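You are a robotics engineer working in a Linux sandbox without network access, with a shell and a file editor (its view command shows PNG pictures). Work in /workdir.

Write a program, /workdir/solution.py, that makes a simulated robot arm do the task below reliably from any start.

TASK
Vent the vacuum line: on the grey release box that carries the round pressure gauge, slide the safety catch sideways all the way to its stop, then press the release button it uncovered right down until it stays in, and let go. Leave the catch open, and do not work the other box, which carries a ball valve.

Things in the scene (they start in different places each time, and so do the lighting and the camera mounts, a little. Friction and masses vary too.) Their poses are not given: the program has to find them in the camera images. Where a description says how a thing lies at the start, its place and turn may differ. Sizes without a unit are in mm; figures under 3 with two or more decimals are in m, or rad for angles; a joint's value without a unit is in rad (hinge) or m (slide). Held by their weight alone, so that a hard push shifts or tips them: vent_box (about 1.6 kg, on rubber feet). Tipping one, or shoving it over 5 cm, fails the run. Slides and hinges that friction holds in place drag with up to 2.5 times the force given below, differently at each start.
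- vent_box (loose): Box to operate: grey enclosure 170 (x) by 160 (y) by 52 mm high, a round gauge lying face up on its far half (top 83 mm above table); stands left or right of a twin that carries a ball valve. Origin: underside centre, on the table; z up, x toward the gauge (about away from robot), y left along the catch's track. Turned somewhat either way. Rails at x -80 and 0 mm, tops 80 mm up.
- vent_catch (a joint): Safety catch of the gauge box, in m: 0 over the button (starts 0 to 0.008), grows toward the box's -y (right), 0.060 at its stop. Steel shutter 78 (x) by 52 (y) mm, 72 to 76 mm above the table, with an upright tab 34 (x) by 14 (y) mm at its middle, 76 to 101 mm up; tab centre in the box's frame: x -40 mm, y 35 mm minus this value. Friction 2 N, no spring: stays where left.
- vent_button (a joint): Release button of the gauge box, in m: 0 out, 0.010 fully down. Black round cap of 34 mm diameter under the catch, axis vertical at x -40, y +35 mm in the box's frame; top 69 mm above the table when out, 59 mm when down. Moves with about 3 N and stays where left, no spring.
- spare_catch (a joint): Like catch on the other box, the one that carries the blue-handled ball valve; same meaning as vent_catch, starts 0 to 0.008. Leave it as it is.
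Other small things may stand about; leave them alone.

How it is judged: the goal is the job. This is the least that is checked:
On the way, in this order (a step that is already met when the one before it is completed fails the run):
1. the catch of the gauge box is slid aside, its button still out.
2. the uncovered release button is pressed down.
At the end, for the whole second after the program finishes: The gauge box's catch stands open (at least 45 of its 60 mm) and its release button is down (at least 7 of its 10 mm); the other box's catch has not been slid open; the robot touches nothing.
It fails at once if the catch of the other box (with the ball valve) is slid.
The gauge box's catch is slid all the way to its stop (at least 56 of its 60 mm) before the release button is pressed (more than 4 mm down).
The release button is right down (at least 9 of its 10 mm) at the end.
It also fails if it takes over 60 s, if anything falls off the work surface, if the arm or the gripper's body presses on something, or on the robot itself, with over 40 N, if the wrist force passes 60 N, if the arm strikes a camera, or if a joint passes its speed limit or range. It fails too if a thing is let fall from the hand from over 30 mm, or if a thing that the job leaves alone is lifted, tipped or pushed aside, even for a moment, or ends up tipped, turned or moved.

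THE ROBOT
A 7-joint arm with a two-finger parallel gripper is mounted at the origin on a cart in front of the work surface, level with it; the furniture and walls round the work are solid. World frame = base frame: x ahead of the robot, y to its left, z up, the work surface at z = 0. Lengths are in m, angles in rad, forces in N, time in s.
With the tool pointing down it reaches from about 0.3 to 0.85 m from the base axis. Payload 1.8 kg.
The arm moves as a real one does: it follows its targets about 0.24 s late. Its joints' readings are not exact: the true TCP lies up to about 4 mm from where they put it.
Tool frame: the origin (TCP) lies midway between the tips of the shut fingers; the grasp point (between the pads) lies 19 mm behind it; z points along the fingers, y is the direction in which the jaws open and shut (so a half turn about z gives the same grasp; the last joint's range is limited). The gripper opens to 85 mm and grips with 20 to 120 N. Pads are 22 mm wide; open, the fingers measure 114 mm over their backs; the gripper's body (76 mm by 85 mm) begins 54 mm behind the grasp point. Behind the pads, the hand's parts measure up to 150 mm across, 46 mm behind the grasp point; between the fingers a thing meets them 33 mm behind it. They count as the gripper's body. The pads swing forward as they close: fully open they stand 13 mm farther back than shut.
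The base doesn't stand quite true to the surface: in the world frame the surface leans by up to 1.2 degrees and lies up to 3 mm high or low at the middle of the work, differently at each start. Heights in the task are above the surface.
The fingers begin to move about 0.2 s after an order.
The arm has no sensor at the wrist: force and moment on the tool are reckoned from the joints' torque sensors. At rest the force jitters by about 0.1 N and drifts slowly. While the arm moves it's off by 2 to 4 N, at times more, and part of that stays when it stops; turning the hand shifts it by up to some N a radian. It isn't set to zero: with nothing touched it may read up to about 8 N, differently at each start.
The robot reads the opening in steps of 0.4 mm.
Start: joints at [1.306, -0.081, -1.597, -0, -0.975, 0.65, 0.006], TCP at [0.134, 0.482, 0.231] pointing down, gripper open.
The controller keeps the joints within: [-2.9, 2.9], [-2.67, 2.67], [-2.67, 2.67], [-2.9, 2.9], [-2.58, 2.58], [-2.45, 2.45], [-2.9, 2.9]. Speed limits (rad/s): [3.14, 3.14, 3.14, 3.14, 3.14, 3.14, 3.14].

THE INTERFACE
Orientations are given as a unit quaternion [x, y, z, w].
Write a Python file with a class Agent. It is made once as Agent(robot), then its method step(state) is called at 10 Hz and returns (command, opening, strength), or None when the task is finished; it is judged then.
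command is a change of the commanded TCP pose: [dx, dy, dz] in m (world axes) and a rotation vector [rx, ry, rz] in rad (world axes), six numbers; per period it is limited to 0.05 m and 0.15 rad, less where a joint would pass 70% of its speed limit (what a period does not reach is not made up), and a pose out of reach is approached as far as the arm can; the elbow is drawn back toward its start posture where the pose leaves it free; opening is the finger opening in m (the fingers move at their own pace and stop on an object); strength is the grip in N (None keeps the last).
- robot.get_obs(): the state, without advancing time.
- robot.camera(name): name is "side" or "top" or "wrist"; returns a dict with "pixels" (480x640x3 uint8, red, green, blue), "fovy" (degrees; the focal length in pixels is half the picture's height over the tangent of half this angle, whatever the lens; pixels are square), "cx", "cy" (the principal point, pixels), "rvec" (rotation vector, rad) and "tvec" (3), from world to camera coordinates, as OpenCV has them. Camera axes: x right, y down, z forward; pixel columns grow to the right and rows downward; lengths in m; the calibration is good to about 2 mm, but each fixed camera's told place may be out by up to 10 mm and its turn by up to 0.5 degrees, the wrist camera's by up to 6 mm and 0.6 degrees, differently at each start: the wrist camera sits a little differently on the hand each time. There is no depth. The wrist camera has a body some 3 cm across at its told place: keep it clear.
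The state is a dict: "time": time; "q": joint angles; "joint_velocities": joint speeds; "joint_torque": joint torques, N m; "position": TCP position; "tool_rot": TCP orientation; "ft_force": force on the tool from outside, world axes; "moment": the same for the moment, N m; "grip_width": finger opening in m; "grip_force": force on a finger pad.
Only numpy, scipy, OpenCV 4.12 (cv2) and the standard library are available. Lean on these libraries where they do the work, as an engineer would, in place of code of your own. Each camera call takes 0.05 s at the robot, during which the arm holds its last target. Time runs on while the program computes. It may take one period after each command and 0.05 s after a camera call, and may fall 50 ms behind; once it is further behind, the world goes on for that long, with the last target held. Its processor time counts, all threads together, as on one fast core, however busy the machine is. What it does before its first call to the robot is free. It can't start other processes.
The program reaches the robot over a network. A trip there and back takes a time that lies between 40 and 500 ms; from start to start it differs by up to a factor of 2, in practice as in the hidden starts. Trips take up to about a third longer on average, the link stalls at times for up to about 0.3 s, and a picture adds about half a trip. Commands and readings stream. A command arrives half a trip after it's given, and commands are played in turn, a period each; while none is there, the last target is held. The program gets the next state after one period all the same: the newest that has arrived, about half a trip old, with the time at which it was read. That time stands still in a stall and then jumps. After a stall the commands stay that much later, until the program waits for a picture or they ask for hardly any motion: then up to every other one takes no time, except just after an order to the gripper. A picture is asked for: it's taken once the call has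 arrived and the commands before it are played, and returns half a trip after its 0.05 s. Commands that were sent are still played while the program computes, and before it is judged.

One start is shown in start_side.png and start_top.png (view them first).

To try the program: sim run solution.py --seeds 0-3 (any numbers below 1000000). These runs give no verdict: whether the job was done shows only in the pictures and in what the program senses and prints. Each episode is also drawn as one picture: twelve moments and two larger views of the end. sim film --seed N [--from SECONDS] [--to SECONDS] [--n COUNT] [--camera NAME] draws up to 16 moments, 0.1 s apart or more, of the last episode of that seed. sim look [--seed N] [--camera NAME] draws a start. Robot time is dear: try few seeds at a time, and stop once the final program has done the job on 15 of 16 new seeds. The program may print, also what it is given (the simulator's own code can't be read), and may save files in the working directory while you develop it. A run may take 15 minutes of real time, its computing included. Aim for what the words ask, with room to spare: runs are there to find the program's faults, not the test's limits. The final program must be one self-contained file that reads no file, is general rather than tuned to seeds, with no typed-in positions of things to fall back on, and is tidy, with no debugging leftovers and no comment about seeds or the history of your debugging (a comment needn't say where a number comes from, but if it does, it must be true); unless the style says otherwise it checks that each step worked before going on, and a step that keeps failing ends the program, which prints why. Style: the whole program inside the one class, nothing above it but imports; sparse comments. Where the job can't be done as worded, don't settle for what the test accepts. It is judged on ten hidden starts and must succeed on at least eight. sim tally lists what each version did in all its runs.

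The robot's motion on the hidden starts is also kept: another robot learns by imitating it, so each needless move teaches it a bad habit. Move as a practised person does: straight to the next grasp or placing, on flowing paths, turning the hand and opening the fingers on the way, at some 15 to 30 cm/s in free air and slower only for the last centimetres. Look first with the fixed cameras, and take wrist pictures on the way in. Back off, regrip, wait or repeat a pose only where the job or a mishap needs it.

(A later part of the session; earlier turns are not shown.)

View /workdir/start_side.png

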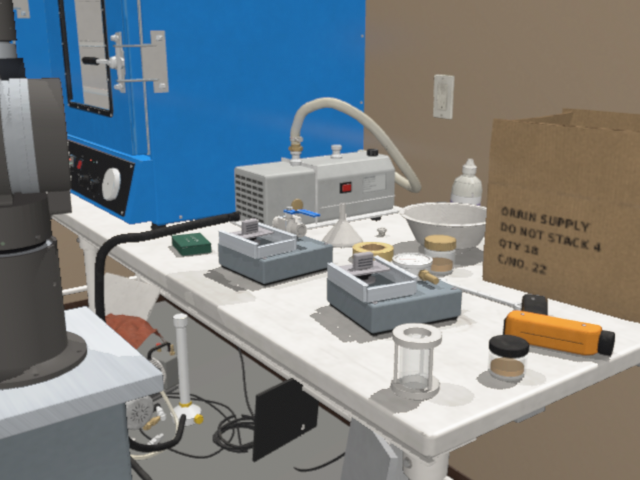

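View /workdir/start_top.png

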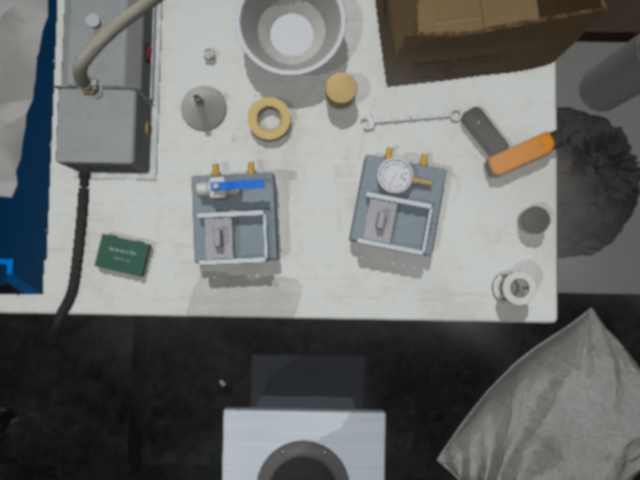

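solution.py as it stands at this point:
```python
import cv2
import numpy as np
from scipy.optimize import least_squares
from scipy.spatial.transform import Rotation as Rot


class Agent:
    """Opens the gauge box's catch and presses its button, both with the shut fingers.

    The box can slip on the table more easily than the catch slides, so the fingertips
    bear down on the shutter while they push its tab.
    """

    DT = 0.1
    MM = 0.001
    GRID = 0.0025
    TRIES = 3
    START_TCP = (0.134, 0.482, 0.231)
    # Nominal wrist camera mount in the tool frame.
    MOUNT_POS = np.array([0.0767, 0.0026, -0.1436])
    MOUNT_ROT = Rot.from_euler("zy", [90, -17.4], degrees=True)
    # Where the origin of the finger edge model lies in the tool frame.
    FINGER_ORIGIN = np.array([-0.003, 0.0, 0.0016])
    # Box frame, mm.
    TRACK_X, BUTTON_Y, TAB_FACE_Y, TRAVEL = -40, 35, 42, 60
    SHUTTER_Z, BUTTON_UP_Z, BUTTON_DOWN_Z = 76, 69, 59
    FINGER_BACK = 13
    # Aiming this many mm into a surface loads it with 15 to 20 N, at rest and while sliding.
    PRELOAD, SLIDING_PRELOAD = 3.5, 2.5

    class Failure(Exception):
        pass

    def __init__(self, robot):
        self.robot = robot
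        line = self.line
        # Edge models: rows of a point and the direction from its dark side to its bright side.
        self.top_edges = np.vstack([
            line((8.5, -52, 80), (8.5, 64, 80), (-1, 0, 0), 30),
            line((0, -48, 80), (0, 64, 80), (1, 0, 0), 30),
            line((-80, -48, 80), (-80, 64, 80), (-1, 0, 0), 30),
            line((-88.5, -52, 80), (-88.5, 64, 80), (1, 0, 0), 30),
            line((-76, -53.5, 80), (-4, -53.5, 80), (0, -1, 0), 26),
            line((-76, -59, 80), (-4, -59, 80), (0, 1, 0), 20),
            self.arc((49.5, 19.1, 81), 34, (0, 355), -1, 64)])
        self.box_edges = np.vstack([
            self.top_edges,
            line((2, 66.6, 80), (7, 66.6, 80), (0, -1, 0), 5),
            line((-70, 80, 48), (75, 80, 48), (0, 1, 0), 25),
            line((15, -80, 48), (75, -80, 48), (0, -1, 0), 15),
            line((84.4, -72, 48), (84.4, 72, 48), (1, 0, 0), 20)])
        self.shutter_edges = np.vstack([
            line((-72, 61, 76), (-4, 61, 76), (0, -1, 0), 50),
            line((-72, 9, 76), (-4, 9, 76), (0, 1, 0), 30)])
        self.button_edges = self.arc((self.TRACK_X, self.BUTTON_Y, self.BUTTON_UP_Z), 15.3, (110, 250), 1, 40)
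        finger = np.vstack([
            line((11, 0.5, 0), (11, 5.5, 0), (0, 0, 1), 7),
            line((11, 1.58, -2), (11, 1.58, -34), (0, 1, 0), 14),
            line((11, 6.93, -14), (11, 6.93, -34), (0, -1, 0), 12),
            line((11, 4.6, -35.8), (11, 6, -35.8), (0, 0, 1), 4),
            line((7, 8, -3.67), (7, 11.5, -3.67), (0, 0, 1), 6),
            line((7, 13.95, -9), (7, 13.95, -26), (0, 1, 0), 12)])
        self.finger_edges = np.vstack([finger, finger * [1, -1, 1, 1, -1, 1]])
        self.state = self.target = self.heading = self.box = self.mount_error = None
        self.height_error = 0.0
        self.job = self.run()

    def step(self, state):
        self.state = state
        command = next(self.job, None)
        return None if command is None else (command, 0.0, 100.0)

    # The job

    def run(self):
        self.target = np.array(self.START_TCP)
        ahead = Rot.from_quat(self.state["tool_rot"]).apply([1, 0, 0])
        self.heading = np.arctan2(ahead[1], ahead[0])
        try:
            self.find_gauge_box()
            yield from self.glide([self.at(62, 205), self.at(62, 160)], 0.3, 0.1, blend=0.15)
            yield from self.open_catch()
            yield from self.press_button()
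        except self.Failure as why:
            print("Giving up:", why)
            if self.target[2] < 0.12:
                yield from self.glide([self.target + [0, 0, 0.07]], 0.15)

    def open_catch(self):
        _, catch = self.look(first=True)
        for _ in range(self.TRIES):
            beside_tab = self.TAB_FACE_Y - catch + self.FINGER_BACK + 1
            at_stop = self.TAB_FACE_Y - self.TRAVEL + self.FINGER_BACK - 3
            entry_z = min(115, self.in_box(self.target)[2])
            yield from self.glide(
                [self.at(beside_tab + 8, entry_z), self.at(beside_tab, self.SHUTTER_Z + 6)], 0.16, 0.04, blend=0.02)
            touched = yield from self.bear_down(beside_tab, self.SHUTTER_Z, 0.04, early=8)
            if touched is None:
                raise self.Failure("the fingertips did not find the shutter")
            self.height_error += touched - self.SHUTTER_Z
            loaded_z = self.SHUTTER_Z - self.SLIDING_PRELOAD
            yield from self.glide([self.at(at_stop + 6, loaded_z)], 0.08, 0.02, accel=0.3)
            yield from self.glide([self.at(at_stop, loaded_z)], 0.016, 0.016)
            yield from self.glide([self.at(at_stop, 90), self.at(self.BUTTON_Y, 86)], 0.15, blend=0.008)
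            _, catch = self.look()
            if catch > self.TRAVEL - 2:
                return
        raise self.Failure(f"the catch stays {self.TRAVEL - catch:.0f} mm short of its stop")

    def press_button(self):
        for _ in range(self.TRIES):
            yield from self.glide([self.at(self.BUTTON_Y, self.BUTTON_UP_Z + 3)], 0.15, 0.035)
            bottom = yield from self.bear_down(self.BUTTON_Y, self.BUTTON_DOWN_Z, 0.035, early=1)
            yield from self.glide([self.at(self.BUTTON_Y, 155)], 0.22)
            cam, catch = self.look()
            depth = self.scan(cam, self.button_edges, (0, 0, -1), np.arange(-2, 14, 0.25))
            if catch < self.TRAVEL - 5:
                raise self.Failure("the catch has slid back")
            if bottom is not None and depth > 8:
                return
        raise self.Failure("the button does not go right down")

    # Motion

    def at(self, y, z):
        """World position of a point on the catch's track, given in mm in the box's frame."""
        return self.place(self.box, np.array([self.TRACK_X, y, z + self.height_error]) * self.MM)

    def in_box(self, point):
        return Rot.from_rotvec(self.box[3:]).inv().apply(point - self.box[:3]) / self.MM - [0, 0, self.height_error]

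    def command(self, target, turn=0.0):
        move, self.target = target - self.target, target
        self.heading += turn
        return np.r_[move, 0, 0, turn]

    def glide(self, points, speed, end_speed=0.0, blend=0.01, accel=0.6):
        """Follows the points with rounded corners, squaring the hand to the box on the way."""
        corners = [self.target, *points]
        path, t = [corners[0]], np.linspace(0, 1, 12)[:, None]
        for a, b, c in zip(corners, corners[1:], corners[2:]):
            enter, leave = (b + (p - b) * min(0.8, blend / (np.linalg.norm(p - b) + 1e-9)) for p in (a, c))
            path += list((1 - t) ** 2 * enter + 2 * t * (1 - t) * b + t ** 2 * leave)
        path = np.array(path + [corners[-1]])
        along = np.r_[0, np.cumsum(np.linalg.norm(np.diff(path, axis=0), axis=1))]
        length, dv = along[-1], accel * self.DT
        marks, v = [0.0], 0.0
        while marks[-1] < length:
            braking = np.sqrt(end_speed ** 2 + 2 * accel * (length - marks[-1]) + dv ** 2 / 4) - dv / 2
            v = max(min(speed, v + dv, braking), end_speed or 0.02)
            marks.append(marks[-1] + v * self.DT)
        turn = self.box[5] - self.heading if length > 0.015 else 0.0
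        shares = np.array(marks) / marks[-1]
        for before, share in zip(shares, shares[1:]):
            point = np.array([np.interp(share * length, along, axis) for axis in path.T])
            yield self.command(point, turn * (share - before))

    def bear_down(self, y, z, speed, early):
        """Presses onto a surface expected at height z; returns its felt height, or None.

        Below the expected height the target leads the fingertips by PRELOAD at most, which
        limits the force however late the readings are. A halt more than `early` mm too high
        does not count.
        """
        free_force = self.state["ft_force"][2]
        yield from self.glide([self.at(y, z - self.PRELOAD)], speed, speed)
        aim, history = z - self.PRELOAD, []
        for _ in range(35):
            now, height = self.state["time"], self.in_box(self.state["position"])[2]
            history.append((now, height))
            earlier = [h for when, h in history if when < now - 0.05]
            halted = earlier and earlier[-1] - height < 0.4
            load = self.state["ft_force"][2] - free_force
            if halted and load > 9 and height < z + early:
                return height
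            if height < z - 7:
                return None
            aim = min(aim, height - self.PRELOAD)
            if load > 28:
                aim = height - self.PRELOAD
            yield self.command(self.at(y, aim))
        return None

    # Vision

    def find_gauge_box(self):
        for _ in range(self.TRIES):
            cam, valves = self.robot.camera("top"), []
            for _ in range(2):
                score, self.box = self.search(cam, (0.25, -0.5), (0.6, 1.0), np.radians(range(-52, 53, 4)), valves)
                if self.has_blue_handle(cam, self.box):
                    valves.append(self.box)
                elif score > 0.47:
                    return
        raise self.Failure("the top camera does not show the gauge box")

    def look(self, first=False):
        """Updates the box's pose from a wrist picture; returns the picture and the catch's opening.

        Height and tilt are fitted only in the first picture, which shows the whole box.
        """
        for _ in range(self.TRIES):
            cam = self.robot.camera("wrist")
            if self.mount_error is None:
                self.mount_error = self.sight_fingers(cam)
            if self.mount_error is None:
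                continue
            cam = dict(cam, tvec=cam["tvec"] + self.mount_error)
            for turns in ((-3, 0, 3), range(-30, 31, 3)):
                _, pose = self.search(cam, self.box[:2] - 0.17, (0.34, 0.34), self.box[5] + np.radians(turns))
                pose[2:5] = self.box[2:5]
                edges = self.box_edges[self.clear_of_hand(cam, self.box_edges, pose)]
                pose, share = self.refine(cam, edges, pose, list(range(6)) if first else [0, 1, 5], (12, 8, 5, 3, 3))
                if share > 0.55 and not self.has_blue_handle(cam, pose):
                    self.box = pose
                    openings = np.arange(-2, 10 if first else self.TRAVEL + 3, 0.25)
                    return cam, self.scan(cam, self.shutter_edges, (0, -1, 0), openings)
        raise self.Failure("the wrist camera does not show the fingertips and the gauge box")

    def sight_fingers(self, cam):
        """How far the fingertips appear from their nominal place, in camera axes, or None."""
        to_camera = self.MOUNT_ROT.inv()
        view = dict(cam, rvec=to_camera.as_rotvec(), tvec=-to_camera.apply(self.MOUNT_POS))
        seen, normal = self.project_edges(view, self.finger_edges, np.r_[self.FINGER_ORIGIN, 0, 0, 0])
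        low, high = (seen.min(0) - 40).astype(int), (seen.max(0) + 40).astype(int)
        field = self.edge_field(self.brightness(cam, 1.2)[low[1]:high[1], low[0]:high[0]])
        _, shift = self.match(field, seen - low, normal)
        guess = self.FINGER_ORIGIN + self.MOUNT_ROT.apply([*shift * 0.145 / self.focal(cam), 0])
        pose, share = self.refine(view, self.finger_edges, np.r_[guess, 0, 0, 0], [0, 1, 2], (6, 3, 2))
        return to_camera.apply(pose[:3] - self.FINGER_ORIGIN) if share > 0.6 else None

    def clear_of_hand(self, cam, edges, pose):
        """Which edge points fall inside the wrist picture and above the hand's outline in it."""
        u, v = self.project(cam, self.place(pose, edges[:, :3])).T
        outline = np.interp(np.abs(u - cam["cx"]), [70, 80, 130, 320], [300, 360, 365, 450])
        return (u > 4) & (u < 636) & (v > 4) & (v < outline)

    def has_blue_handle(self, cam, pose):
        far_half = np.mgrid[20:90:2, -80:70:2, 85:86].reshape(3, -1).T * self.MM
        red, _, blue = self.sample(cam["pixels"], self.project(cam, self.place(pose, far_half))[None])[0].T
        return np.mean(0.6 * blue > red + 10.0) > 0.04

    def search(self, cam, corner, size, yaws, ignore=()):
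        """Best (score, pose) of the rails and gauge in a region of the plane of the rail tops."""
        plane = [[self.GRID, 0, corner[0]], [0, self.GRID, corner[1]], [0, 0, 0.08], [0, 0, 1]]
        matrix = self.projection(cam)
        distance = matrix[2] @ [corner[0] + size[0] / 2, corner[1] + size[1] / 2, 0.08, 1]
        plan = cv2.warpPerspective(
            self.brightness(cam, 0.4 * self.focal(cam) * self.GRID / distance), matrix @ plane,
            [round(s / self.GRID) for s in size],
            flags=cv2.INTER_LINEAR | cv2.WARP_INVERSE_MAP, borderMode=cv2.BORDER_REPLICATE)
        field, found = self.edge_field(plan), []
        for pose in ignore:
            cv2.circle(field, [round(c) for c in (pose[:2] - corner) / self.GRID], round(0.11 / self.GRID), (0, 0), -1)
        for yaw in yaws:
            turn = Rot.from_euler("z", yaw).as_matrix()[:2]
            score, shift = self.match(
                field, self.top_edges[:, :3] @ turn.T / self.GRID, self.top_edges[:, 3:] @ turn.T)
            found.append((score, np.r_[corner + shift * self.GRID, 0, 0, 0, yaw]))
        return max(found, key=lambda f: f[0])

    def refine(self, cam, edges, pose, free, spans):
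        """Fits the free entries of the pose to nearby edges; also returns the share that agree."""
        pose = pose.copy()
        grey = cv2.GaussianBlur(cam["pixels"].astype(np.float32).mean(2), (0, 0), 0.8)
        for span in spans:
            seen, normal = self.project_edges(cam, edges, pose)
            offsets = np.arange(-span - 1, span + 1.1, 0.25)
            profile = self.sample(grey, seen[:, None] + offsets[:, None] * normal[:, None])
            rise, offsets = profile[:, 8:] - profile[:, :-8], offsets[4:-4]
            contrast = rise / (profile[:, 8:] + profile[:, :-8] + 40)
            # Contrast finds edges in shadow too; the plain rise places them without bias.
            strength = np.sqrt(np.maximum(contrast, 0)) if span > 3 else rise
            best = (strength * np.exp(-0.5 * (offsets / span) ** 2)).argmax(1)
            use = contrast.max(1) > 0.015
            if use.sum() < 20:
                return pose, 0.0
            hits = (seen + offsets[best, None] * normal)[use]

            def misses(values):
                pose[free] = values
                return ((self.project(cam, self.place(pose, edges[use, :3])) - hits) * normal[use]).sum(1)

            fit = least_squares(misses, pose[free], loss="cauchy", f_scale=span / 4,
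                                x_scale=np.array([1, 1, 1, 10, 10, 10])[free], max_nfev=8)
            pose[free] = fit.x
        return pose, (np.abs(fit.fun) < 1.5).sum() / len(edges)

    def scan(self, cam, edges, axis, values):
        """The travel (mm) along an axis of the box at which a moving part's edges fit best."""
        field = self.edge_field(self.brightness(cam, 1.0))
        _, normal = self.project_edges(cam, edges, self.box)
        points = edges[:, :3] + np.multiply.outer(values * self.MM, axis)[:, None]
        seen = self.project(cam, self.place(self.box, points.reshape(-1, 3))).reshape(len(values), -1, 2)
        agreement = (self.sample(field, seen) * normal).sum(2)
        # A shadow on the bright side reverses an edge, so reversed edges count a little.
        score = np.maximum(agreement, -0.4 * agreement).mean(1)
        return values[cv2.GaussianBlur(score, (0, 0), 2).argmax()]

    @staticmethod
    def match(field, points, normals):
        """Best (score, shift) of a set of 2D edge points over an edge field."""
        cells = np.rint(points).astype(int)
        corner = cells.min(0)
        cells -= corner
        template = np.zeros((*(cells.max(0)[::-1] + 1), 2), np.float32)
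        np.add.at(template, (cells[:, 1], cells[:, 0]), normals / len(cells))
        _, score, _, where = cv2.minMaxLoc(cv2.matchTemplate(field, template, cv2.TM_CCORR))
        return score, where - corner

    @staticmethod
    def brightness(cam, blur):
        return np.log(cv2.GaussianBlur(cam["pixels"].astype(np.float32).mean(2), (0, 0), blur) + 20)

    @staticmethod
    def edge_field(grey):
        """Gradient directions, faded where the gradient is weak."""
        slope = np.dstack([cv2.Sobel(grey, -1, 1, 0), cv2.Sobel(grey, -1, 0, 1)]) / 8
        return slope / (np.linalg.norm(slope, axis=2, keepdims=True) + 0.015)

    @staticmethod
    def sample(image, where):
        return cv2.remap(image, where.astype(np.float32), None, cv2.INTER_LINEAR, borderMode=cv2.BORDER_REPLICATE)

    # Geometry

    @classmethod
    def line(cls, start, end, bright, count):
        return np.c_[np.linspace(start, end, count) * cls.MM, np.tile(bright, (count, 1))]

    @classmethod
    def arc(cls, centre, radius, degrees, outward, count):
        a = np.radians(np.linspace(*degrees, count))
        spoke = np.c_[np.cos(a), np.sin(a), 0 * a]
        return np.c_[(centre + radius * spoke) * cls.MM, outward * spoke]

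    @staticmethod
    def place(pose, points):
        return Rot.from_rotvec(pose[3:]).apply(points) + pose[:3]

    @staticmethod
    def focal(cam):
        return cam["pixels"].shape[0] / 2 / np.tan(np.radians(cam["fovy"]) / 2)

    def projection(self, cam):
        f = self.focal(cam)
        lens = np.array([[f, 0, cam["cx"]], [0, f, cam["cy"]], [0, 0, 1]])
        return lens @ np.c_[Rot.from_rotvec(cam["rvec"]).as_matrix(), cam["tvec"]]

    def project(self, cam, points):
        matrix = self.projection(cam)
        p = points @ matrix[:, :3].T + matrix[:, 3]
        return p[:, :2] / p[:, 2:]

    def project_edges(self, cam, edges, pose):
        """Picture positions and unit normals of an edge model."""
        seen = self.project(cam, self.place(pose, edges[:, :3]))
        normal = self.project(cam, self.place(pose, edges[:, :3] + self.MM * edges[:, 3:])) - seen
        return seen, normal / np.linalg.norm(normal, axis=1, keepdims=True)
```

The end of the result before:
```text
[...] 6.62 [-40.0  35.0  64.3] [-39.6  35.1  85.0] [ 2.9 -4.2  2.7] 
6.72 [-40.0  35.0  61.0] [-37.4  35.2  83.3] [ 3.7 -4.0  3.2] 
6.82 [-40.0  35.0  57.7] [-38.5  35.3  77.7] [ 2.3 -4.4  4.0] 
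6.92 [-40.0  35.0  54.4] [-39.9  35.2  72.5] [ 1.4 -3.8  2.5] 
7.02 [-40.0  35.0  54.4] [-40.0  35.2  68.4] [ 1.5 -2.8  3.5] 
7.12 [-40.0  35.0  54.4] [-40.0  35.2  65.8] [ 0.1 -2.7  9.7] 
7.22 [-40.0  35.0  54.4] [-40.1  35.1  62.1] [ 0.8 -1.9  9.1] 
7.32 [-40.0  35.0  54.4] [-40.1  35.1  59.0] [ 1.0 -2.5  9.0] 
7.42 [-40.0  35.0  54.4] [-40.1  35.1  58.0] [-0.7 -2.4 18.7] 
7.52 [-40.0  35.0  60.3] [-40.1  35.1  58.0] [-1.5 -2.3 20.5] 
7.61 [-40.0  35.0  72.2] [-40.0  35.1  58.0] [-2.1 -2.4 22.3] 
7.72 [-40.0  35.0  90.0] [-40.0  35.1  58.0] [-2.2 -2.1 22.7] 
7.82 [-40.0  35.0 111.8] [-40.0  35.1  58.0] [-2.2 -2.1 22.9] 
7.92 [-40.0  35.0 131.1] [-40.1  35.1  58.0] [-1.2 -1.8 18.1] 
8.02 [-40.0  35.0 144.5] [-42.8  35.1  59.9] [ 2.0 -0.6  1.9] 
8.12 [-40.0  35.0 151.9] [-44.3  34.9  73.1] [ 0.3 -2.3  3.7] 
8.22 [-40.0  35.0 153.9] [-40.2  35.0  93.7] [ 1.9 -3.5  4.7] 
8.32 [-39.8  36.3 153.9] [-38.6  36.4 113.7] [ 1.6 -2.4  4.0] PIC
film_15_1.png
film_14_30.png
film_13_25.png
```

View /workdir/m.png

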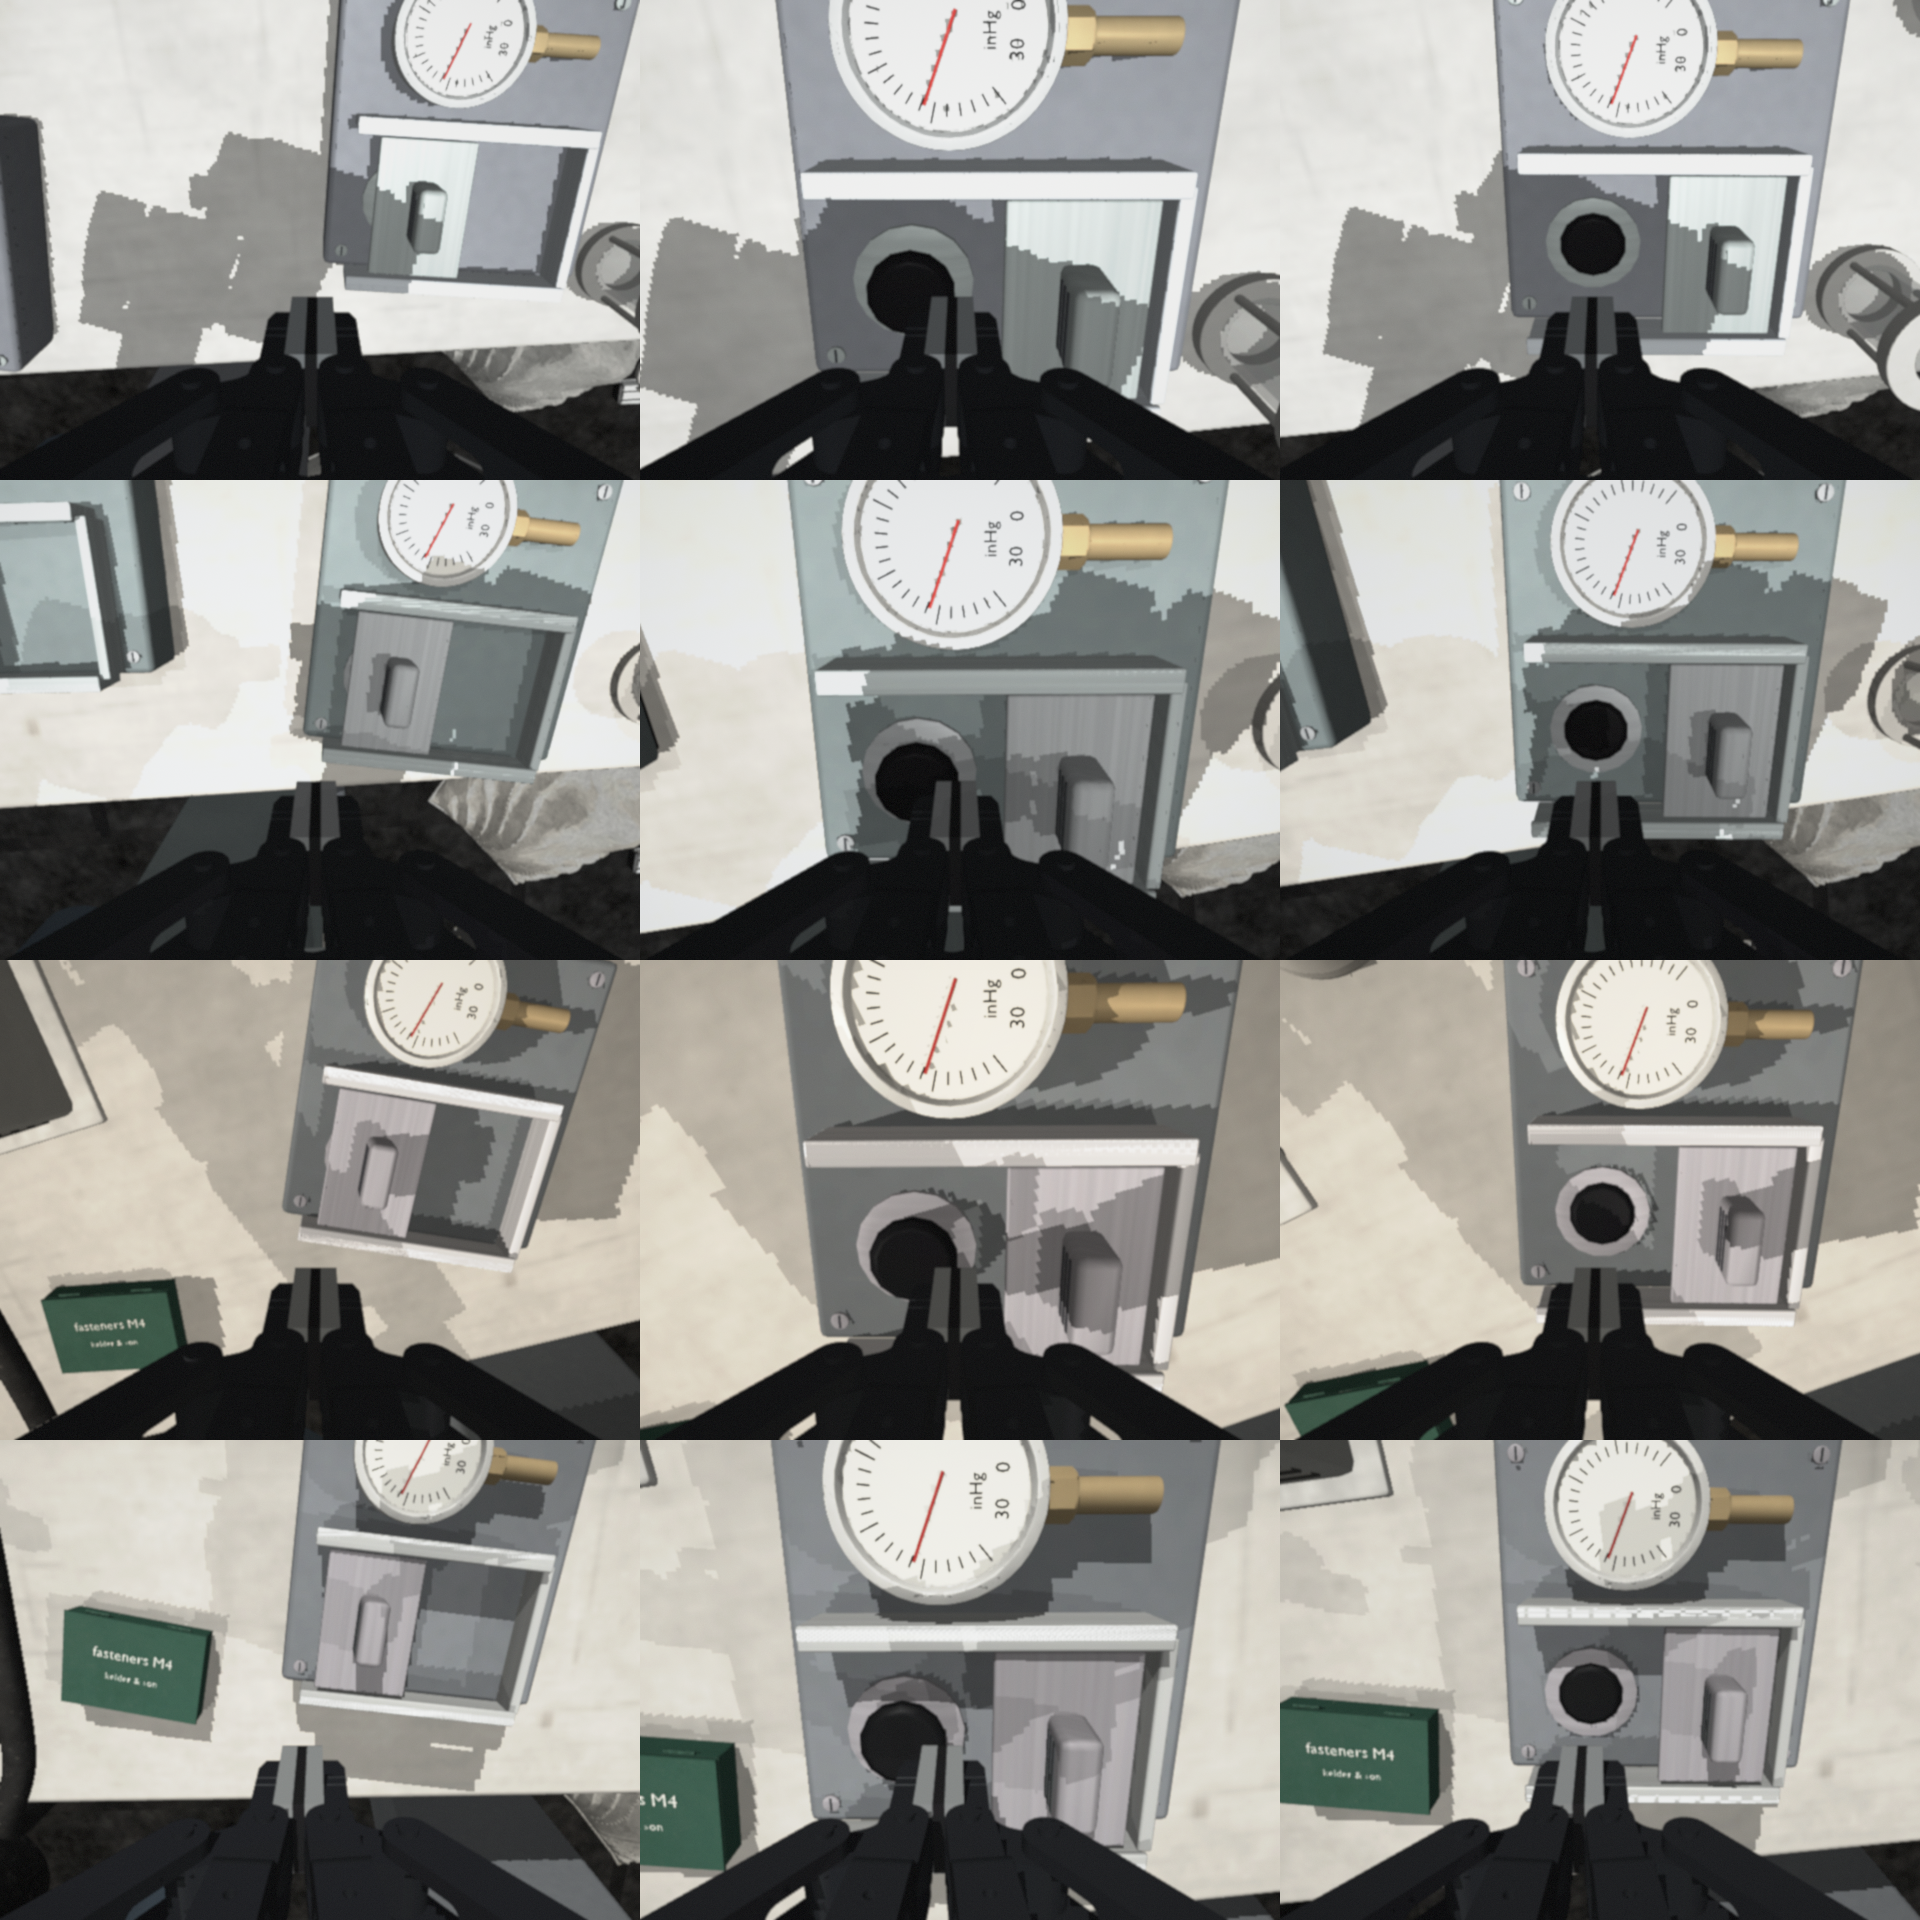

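```bash
cd /workdir; python3 - <<'E'
s=open('solution.py').read()
def rep(a,b):
    global s
    assert a in s,a
    s=s.replace(a,b)
rep('''            yield from self.glide([self.at(at_stop + 6, loaded_z)], 0.08, 0.02, accel=0.3)
            yield from self.glide([self.at(at_stop, loaded_z)], 0.016, 0.016)
            yield from self.glide([self.at(at_stop, 90), self''','''            if beside_tab > at_stop + 10:
                yield from self.glide(
                    [self.at(beside_tab - 3, loaded_z), self.at(at_stop + 6, loaded_z)], 0.08, 0.02, accel=0.3)
            yield from self.glide([self.at(at_stop, loaded_z)], 0.016, 0.016)
            yield from self.glide([self.at(at_stop, 95), self''')
rep('''    # Aiming this many mm into a surface loads it with 15 to 20 N, at rest and while sliding.
    PRELOAD, SLIDING_PRELOAD = 3.5, 2.5''','''    # How many mm to aim into a surface to load it with roughly 20 N, at rest and while sliding.
    PRELOAD, SLIDING_PRELOAD = 3.5, 2.2''')
rep('''depth > 8:
''','''depth > 8:
                print(f"Vented: catch seen {catch:.1f} mm open, button felt {self.BUTTON_UP_Z - bottom:.1f} mm down")
''')
rep("[-0.003, 0.0, 0.0016]","[-0.004, 0.0, 0.0016]")
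open('solution.py','w').write(s)
f=s.replace("at_stop = self.TAB_FACE_Y - self.TRAVEL + self.FINGER_BACK - 3","at_stop = self.TAB_FACE_Y - self.TRAVEL + self.FINGER_BACK - 3 + (12 if _==0 else 0)").replace("self.BUTTON_Y, self.BUTTON_DOWN_Z, 0.035","self.BUTTON_Y, self.BUTTON_DOWN_Z+(0 if _ else 12), 0.035")
open('fault.py','w').write(f+open('tail.py').read())
E
sim run fault.py --seeds 4
```

```text
seed 4: ran (15.82 s, 0.14 s of it while the program computed)
  peaks (forces smoothed over 0.04 s; joint_speed as a share of its limit): {'wrist_N': 25.02, 'joint_speed': 0.21}
  printed:
    search 0.66; fit 1.00 -1.4 0.3 5.2 0.0 0.0 0.0; search 0.61; fit 0.91 500.1 127.7 2.1 -4.7 13.3 81.1;  scan 5.5
    felt 75.3; search 0.52; fit 0.93 500.4 127.2 2.1 -4.7 13.3 85.9;  scan 48.0
    felt 75.8; search 0.48; fit 0.94 500.4 126.4 2.1 -4.7 13.3 89.6;  scan 59.75
    felt None; search 0.71; fit 0.94 500.3 126.3 2.1 -4.7 13.3 89.7;  scan 59.75
     scan 6.25
    felt 59.1; search 0.70; fit 0.94 500.3 126.3 2.1 -4.7 13.3 89.7;  scan 59.75
     scan 9.0
    Vented: catch seen 59.8 mm open, button felt 9.9 mm down
    /workdir/data/r010.pkl
seed 4 drawn, picture: /workdir/pics/film_16_4.png
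1 run
```

```bash
cd /workdir; sed -i 's/depth > 8:/depth > 7:/' solution.py; sim run solution.py --seeds 1000-1007 | grep -v drawn
```

```bash
cd /workdir; sed -n 1,185p solution.py
```

```text
seed 1000: ran (10.72 s, 0.16 s of it while the program computed)
  peaks (forces smoothed over 0.04 s; joint_speed as a share of its limit): {'wrist_N': 25.73, 'joint_speed': 0.26}
  printed:
    Vented: catch seen 59.8 mm open, button felt 10.0 mm down
seed 1001: ran (10.58 s, 0.17 s of it while the program computed)
  peaks (forces smoothed over 0.04 s; joint_speed as a share of its limit): {'wrist_N': 26.79, 'joint_speed': 0.24}
  printed:
    Vented: catch seen 59.8 mm open, button felt 10.1 mm down
seed 1002: ran (11.67 s, 0.15 s of it while the program computed)
  peaks (forces smoothed over 0.04 s; joint_speed as a share of its limit): {'wrist_N': 27.67, 'joint_speed': 0.28}
  printed:
    Vented: catch seen 59.5 mm open, button felt 10.1 mm down
seed 1003: ran (10.23 s, 0.15 s of it while the program computed)
  peaks (forces smoothed over 0.04 s; joint_speed as a share of its limit): {'wrist_N': 29.51, 'joint_speed': 0.23}
  printed:
    Vented: catch seen 59.5 mm open, button felt 9.8 mm down
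seed 1004: ran (9.97 s, 0.13 s of it while the program computed)
  peaks (forces smoothed over 0.04 s; joint_speed as a share of its limit): {'wrist_N': 24.01, 'joint_speed': 0.21}
  printed:
    Vented: catch seen 59.5 mm open, button felt 10.1 mm down
seed 1005: ran (10.06 s, 0.13 s of it while the program computed)
  peaks (forces smoothed over 0.04 s; joint_speed as a share of its limit): {'wrist_N': 25.94, 'joint_speed': 0.2}
  printed:
    Vented: catch seen 59.5 mm open, button felt 9.9 mm down
seed 1006: ran (10.77 s, 0.12 s of it while the program computed)
  peaks (forces smoothed over 0.04 s; joint_speed as a share of its limit): {'wrist_N': 20.68, 'joint_speed': 0.28}
  printed:
    Vented: catch seen 60.0 mm open, button felt 10.1 mm down
seed 1007: ran (11.07 s, 0.12 s of it while the program computed)
  peaks (forces smoothed over 0.04 s; joint_speed as a share of its limit): {'wrist_N': 22.72, 'joint_speed': 0.25}
  printed:
    Vented: catch seen 59.8 mm open, button felt 10.0 mm down
8 run
```

```text
import cv2
import numpy as np
from scipy.optimize import least_squares
from scipy.spatial.transform import Rotation as Rot


class Agent:
    """Opens the gauge box's catch and presses its button, both with the shut fingers.

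    The box can slip on the table more easily than the catch slides, so the fingertips
    bear down on the shutter while they push its tab.
    """

    DT = 0.1
    MM = 0.001
    GRID = 0.0025
    TRIES = 3
    START_TCP = (0.134, 0.482, 0.231)
    # Nominal wrist camera mount in the tool frame.
    MOUNT_POS = np.array([0.0767, 0.0026, -0.1436])
    MOUNT_ROT = Rot.from_euler("zy", [90, -17.4], degrees=True)
    # Where the origin of the finger edge model lies in the tool frame.
    FINGER_ORIGIN = np.array([-0.004, 0.0, 0.0016])
    # Box frame, mm.
    TRACK_X, BUTTON_Y, TAB_FACE_Y, TRAVEL = -40, 35, 42, 60
    SHUTTER_Z, BUTTON_UP_Z, BUTTON_DOWN_Z = 76, 69, 59
    FINGER_BACK = 13
    # How many mm to aim into a surface to load it with roughly 20 N, at rest and while sliding.
    PRELOAD, SLIDING_PRELOAD = 3.5, 2.2

    class Failure(Exception):
        pass

    def __init__(self, robot):
        self.robot = robot
        line = self.line
        # Edge models: rows of a point and the direction from its dark side to its bright side.
        self.top_edges = np.vstack([
            line((8.5, -52, 80), (8.5, 64, 80), (-1, 0, 0), 30),
            line((0, -48, 80), (0, 64, 80), (1, 0, 0), 30),
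            line((-80, -48, 80), (-80, 64, 80), (-1, 0, 0), 30),
            line((-88.5, -52, 80), (-88.5, 64, 80), (1, 0, 0), 30),
            line((-76, -53.5, 80), (-4, -53.5, 80), (0, -1, 0), 26),
            line((-76, -59, 80), (-4, -59, 80), (0, 1, 0), 20),
            self.arc((49.5, 19.1, 81), 34, (0, 355), -1, 64)])
        self.box_edges = np.vstack([
            self.top_edges,
            line((2, 66.6, 80), (7, 66.6, 80), (0, -1, 0), 5),
            line((-70, 80, 48), (75, 80, 48), (0, 1, 0), 25),
            line((15, -80, 48), (75, -80, 48), (0, -1, 0), 15),
            line((84.4, -72, 48), (84.4, 72, 48), (1, 0, 0), 20)])
        self.shutter_edges = np.vstack([
            line((-72, 61, 76), (-4, 61, 76), (0, -1, 0), 50),
            line((-72, 9, 76), (-4, 9, 76), (0, 1, 0), 30)])
        self.button_edges = self.arc((self.TRACK_X, self.BUTTON_Y, self.BUTTON_UP_Z), 15.3, (110, 250), 1, 40)
        finger = np.vstack([
            line((11, 0.5, 0), (11, 5.5, 0), (0, 0, 1), 7),
            line((11, 1.58, -2), (11, 1.58, -34), (0, 1, 0), 14),
            line((11, 6.93, -14), (11, 6.93, -34), (0, -1, 0), 12),
            line((11, 4.6, -35.8), (11, 6, -35.8), (0, 0, 1), 4),
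            line((7, 8, -3.67), (7, 11.5, -3.67), (0, 0, 1), 6),
            line((7, 13.95, -9), (7, 13.95, -26), (0, 1, 0), 12)])
        self.finger_edges = np.vstack([finger, finger * [1, -1, 1, 1, -1, 1]])
        self.state = self.target = self.heading = self.box = self.mount_error = None
        self.height_error = 0.0
        self.job = self.run()

    def step(self, state):
        self.state = state
        command = next(self.job, None)
        return None if command is None else (command, 0.0, 100.0)

    # The job

    def run(self):
        self.target = np.array(self.START_TCP)
        ahead = Rot.from_quat(self.state["tool_rot"]).apply([1, 0, 0])
        self.heading = np.arctan2(ahead[1], ahead[0])
        try:
            self.find_gauge_box()
            yield from self.glide([self.at(62, 205), self.at(62, 160)], 0.3, 0.1, blend=0.15)
            yield from self.open_catch()
            yield from self.press_button()
        except self.Failure as why:
            print("Giving up:", why)
            if self.target[2] < 0.12:
                yield from self.glide([self.target + [0, 0, 0.07]], 0.15)

    def open_catch(self):
        _, catch = self.look(first=True)
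        for _ in range(self.TRIES):
            beside_tab = self.TAB_FACE_Y - catch + self.FINGER_BACK + 1
            at_stop = self.TAB_FACE_Y - self.TRAVEL + self.FINGER_BACK - 3
            entry_z = min(115, self.in_box(self.target)[2])
            yield from self.glide(
                [self.at(beside_tab + 8, entry_z), self.at(beside_tab, self.SHUTTER_Z + 6)], 0.16, 0.04, blend=0.02)
            touched = yield from self.bear_down(beside_tab, self.SHUTTER_Z, 0.04, early=8)
            if touched is None:
                raise self.Failure("the fingertips did not find the shutter")
            self.height_error += touched - self.SHUTTER_Z
            loaded_z = self.SHUTTER_Z - self.SLIDING_PRELOAD
            if beside_tab > at_stop + 10:
                yield from self.glide(
                    [self.at(beside_tab - 3, loaded_z), self.at(at_stop + 6, loaded_z)], 0.08, 0.02, accel=0.3)
            yield from self.glide([self.at(at_stop, loaded_z)], 0.016, 0.016)
            yield from self.glide([self.at(at_stop, 95), self.at(self.BUTTON_Y, 86)], 0.15, blend=0.008)
            _, catch = self.look()
            if catch > self.TRAVEL - 2:
                return
        raise self.Failure(f"the catch stays {self.TRAVEL - catch:.0f} mm short of its stop")

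    def press_button(self):
        for _ in range(self.TRIES):
            yield from self.glide([self.at(self.BUTTON_Y, self.BUTTON_UP_Z + 3)], 0.15, 0.035)
            bottom = yield from self.bear_down(self.BUTTON_Y, self.BUTTON_DOWN_Z, 0.035, early=1)
            yield from self.glide([self.at(self.BUTTON_Y, 155)], 0.22)
            cam, catch = self.look()
            depth = self.scan(cam, self.button_edges, (0, 0, -1), np.arange(-2, 14, 0.25))
            if catch < self.TRAVEL - 5:
                raise self.Failure("the catch has slid back")
            if bottom is not None and depth > 7:
                print(f"Vented: catch seen {catch:.1f} mm open, button felt {self.BUTTON_UP_Z - bottom:.1f} mm down")
                return
        raise self.Failure("the button does not go right down")

    # Motion

    def at(self, y, z):
        """World position of a point on the catch's track, given in mm in the box's frame."""
        return self.place(self.box, np.array([self.TRACK_X, y, z + self.height_error]) * self.MM)

    def in_box(self, point):
        return Rot.from_rotvec(self.box[3:]).inv().apply(point - self.box[:3]) / self.MM - [0, 0, self.height_error]

    def command(self, target, turn=0.0):
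        move, self.target = target - self.target, target
        self.heading += turn
        return np.r_[move, 0, 0, turn]

    def glide(self, points, speed, end_speed=0.0, blend=0.01, accel=0.6):
        """Follows the points with rounded corners, squaring the hand to the box on the way."""
        corners = [self.target, *points]
        path, t = [corners[0]], np.linspace(0, 1, 12)[:, None]
        for a, b, c in zip(corners, corners[1:], corners[2:]):
            enter, leave = (b + (p - b) * min(0.8, blend / (np.linalg.norm(p - b) + 1e-9)) for p in (a, c))
            path += list((1 - t) ** 2 * enter + 2 * t * (1 - t) * b + t ** 2 * leave)
        path = np.array(path + [corners[-1]])
        along = np.r_[0, np.cumsum(np.linalg.norm(np.diff(path, axis=0), axis=1))]
        length, dv = along[-1], accel * self.DT
        marks, v = [0.0], 0.0
        while marks[-1] < length:
            braking = np.sqrt(end_speed ** 2 + 2 * accel * (length - marks[-1]) + dv ** 2 / 4) - dv / 2
            v = max(min(speed, v + dv, braking), end_speed or 0.02)
            marks.append(marks[-1] + v * self.DT)
        turn = self.box[5] - self.heading if length > 0.015 else 0.0
        shares = np.array(marks) / marks[-1]
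        for before, share in zip(shares, shares[1:]):
            point = np.array([np.interp(share * length, along, axis) for axis in path.T])
            yield self.command(point, turn * (share - before))

    def bear_down(self, y, z, speed, early):
        """Presses onto a surface expected at height z; returns its felt height, or None.

        Below the expected height the target leads the fingertips by PRELOAD at most, which
        limits the force however late the readings are. A halt more than `early` mm too high
        does not count.
        """
        free_force = self.state["ft_force"][2]
        yield from self.glide([self.at(y, z - self.PRELOAD)], speed, speed)
        aim, history = z - self.PRELOAD, []
        for _ in range(35):
            now, height = self.state["time"], self.in_box(self.state["position"])[2]
            history.append((now, height))
            earlier = [h for when, h in history if when < now - 0.05]
            halted = earlier and earlier[-1] - height < 0.4
            load = self.state["ft_force"][2] - free_force
            if halted and load > 9 and height < z + early:
                return height
            if height < z - 7:
                return None
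            aim = min(aim, height - self.PRELOAD)
            if load > 28:
                aim = height - self.PRELOAD
            yield self.command(self.at(y, aim))
        return None
```

```bash
cd /workdir; sim run solution.py --seeds 1008-1015 | grep -v drawn; sim tally; python3 -c "
import cv2,glob,numpy as np
o=[cv2.resize(cv2.imread(glob.glob(f'pics/film_*_{s}.png')[0])[675:],None,fx=.5,fy=.5,interpolation=cv2.INTER_AREA) for s in range(1000,1016)]
o+=[0*o[0]]*2
cv2.imwrite('m.png',np.vstack([np.hstack(o[i:i+3]) for i in range(0,18,3)]))"; cp pics/film_*_1002.png f.png
```

View /workdir/m.png

View /workdir/f.png

```text
seed 1008: ran (10.87 s, 0.13 s of it while the program computed)
  peaks (forces smoothed over 0.04 s; joint_speed as a share of its limit): {'wrist_N': 28.2, 'joint_speed': 0.28}
  printed:
    Vented: catch seen 59.2 mm open, button felt 9.8 mm down
seed 1009: ran (10.47 s, 0.12 s of it while the program computed)
  peaks (forces smoothed over 0.04 s; joint_speed as a share of its limit): {'wrist_N': 22.2, 'joint_speed': 0.2}
  printed:
    Vented: catch seen 59.8 mm open, button felt 10.1 mm down
seed 1010: ran (10.87 s, 0.13 s of it while the program computed)
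  peaks (forces smoothed over 0.04 s; joint_speed as a share of its limit): {'wrist_N': 29.95, 'joint_speed': 0.29}
  printed:
    Vented: catch seen 60.0 mm open, button felt 9.9 mm down
seed 1011: ran (11.7 s, 0.12 s of it while the program computed)
  peaks (forces smoothed over 0.04 s; joint_speed as a share of its limit): {'wrist_N': 24.63, 'joint_speed': 0.27}
  printed:
    Vented: catch seen 59.8 mm open, button felt 10.2 mm down
seed 1012: ran (10.25 s, 0.1 s of it while the program computed)
  peaks (forces smoothed over 0.04 s; joint_speed as a share of its limit): {'wrist_N': 27.15, 'joint_speed': 0.22}
  printed:
    Vented: catch seen 59.5 mm open, button felt 9.9 mm down
seed 1013: ran (9.86 s, 0.12 s of it while the program computed)
  peaks (forces smoothed over 0.04 s; joint_speed as a share of its limit): {'wrist_N': 23.9, 'joint_speed': 0.21}
  printed:
    Vented: catch seen 59.5 mm open, button felt 10.1 mm down
seed 1014: ran (10.47 s, 0.12 s of it while the program computed)
  peaks (forces smoothed over 0.04 s; joint_speed as a share of its limit): {'wrist_N': 30.14, 'joint_speed': 0.27}
  printed:
    Vented: catch seen 59.8 mm open, button felt 9.8 mm down
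seed 1015: ran (11.27 s, 0.13 s of it while the program computed)
  peaks (forces smoothed over 0.04 s; joint_speed as a share of its limit): {'wrist_N': 26.92, 'joint_speed': 0.24}
  printed:
    Vented: catch seen 59.2 mm open, button felt 9.7 mm down
8 run
version 1, probe.py: 2 runs, on seeds 1-2; peak wrist force 1 N, highest fall 0 mm, largest shift of a thing to be left alone 0 mm
version 2, ex.py: 3 runs, on seeds 1-3; peak wrist force 1 N, highest fall 0 mm, largest shift of a thing to be left alone 0 mm
version 3, dev.py: 2 runs, on seeds 2-3; peak wrist force 36 N, highest fall 0 mm, largest shift of a thing to be left alone 0 mm
version 4, dev.py: 2 runs, on seeds 2-3; peak wrist force 30 N, highest fall 0 mm, largest shift of a thing to be left alone 0 mm
version 5, dev.py: 6 runs, on seeds 1,12,22-23,25,30; peak wrist force 34 N, highest fall 0 mm, largest shift of a thing to be left alone 0 mm
version 6, fault.py: 1 runs, on seeds 4; peak wrist force 25 N, highest fall 0 mm, largest shift of a thing to be left alone 0 mm
version 7, solution.py as it stands: 16 runs, on seeds 1000-1015; peak wrist force 30 N, highest fall 0 mm, largest shift of a thing to be left alone 0 mm
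```

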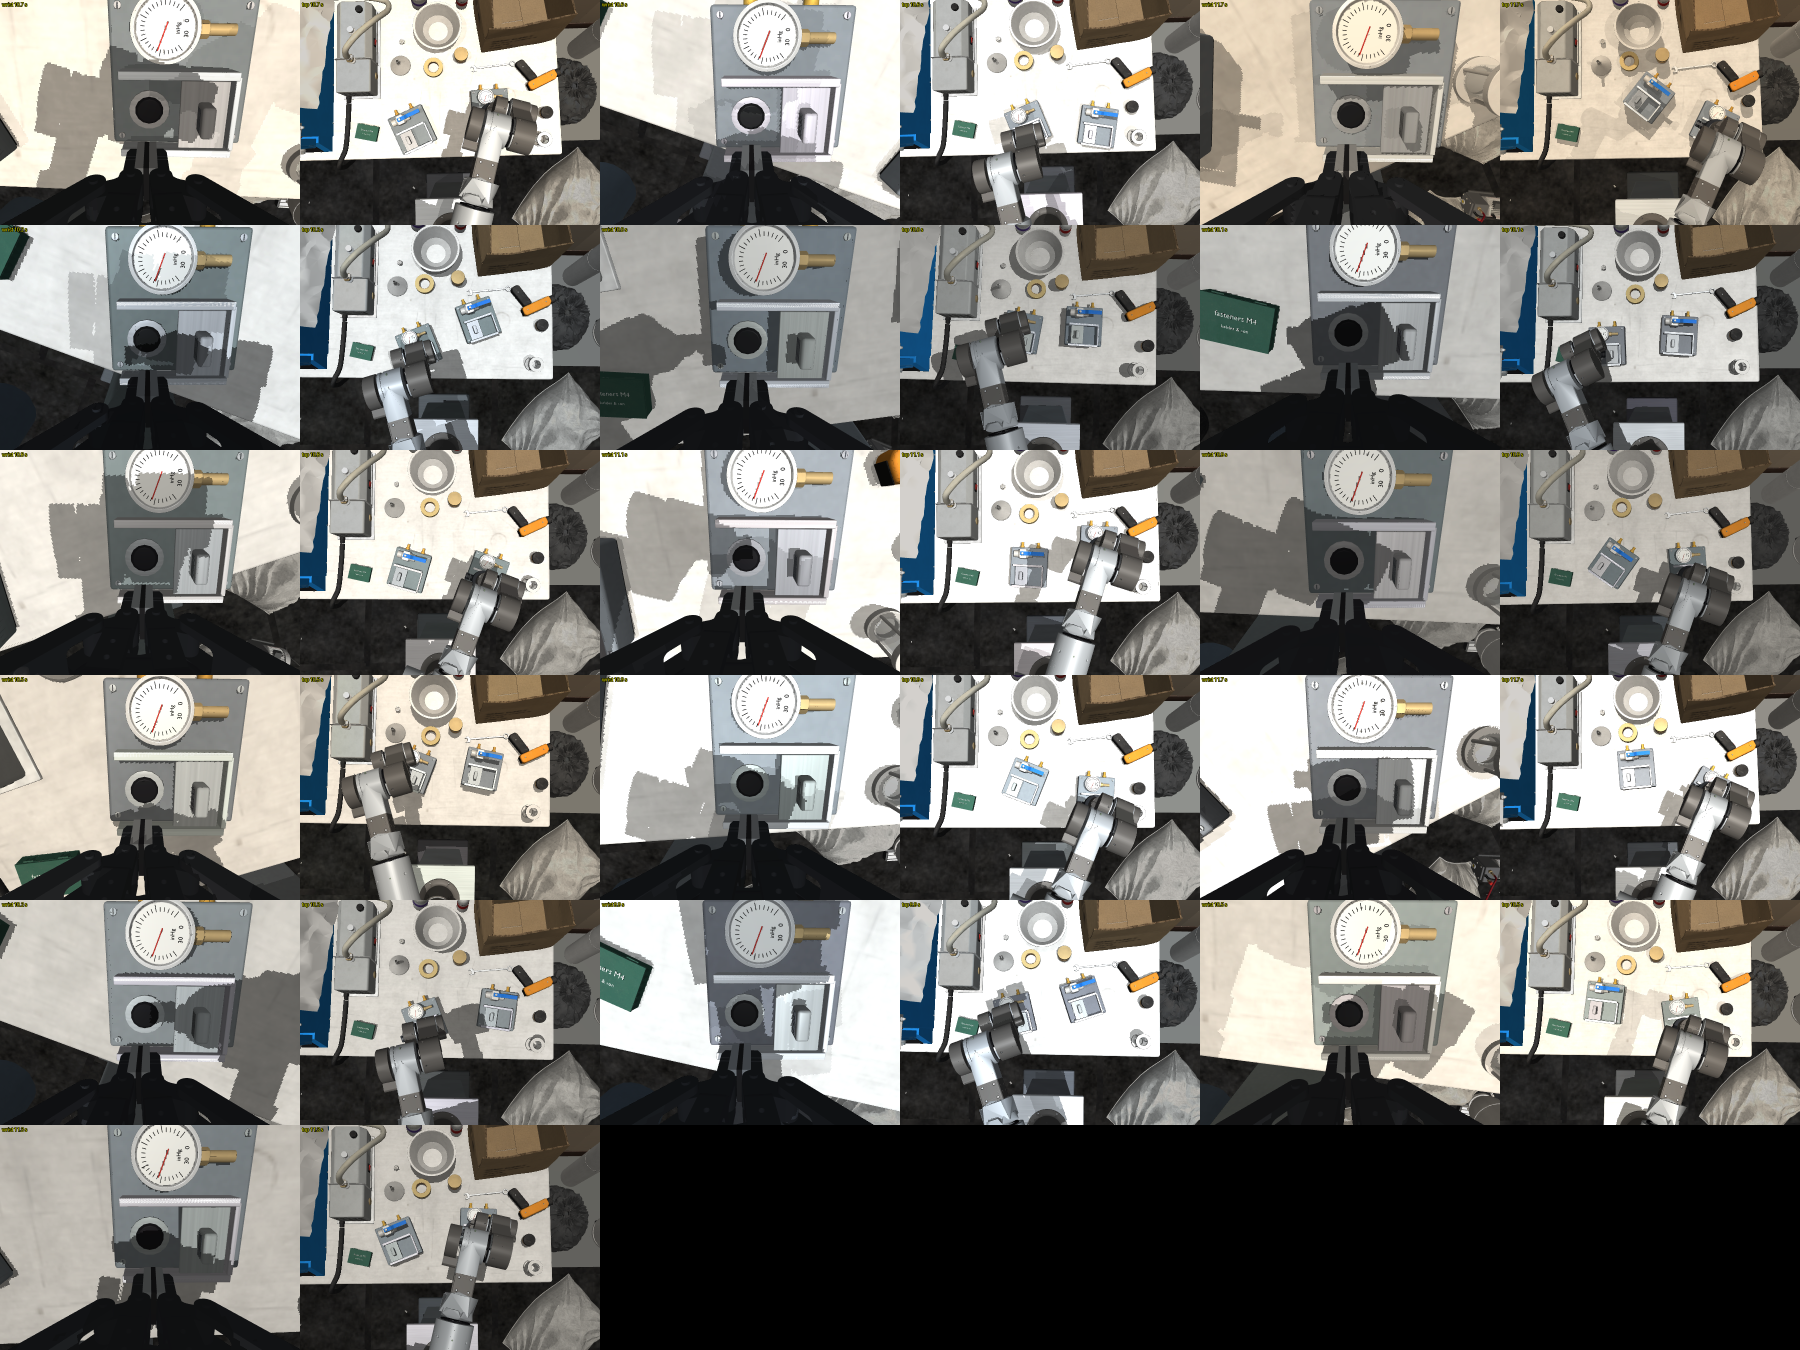

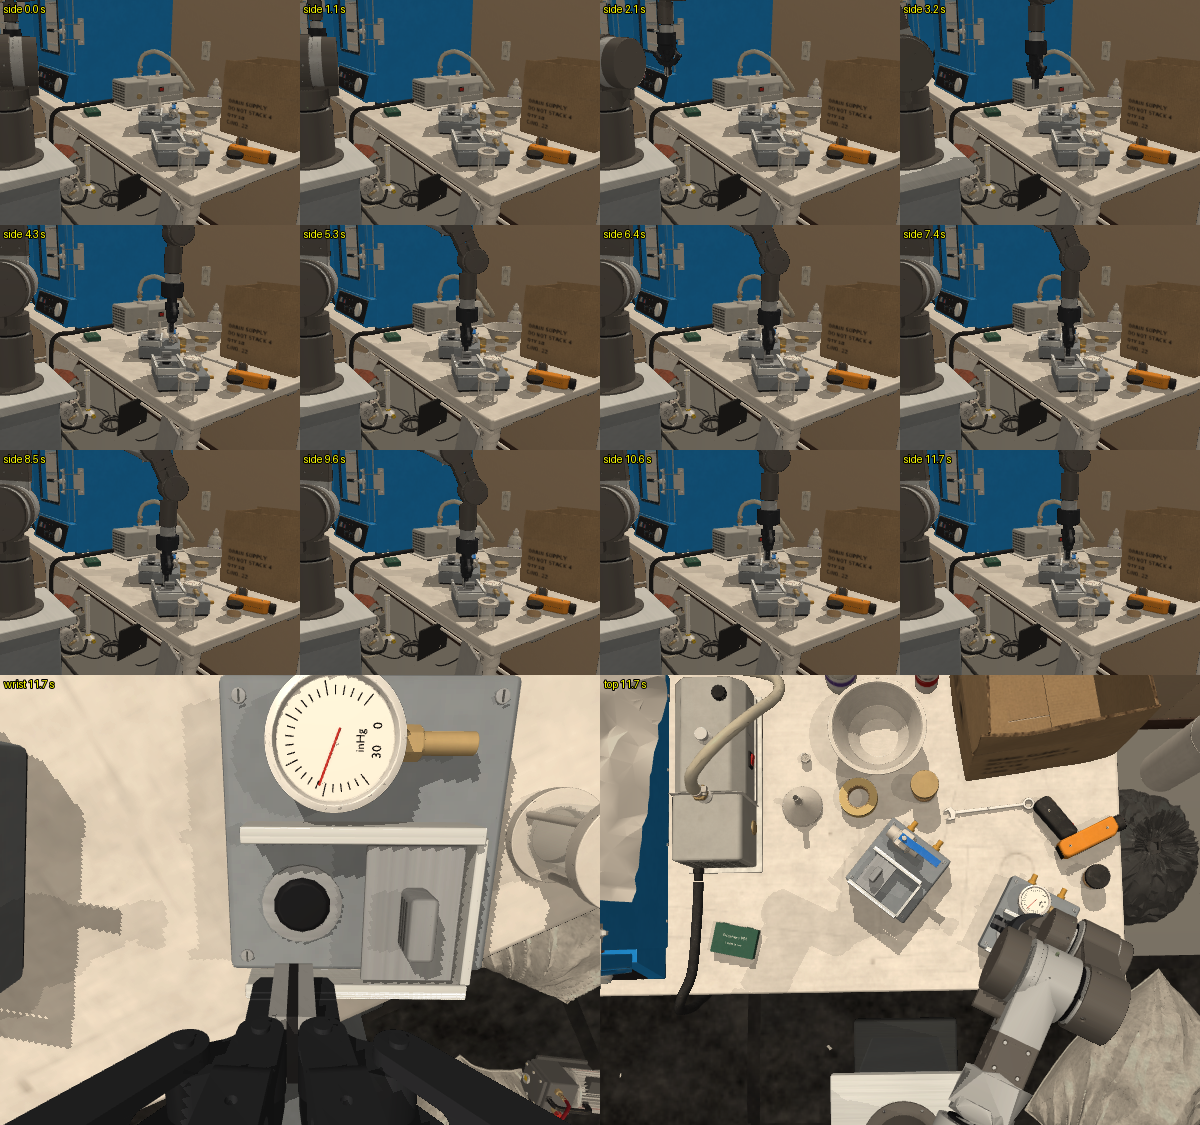

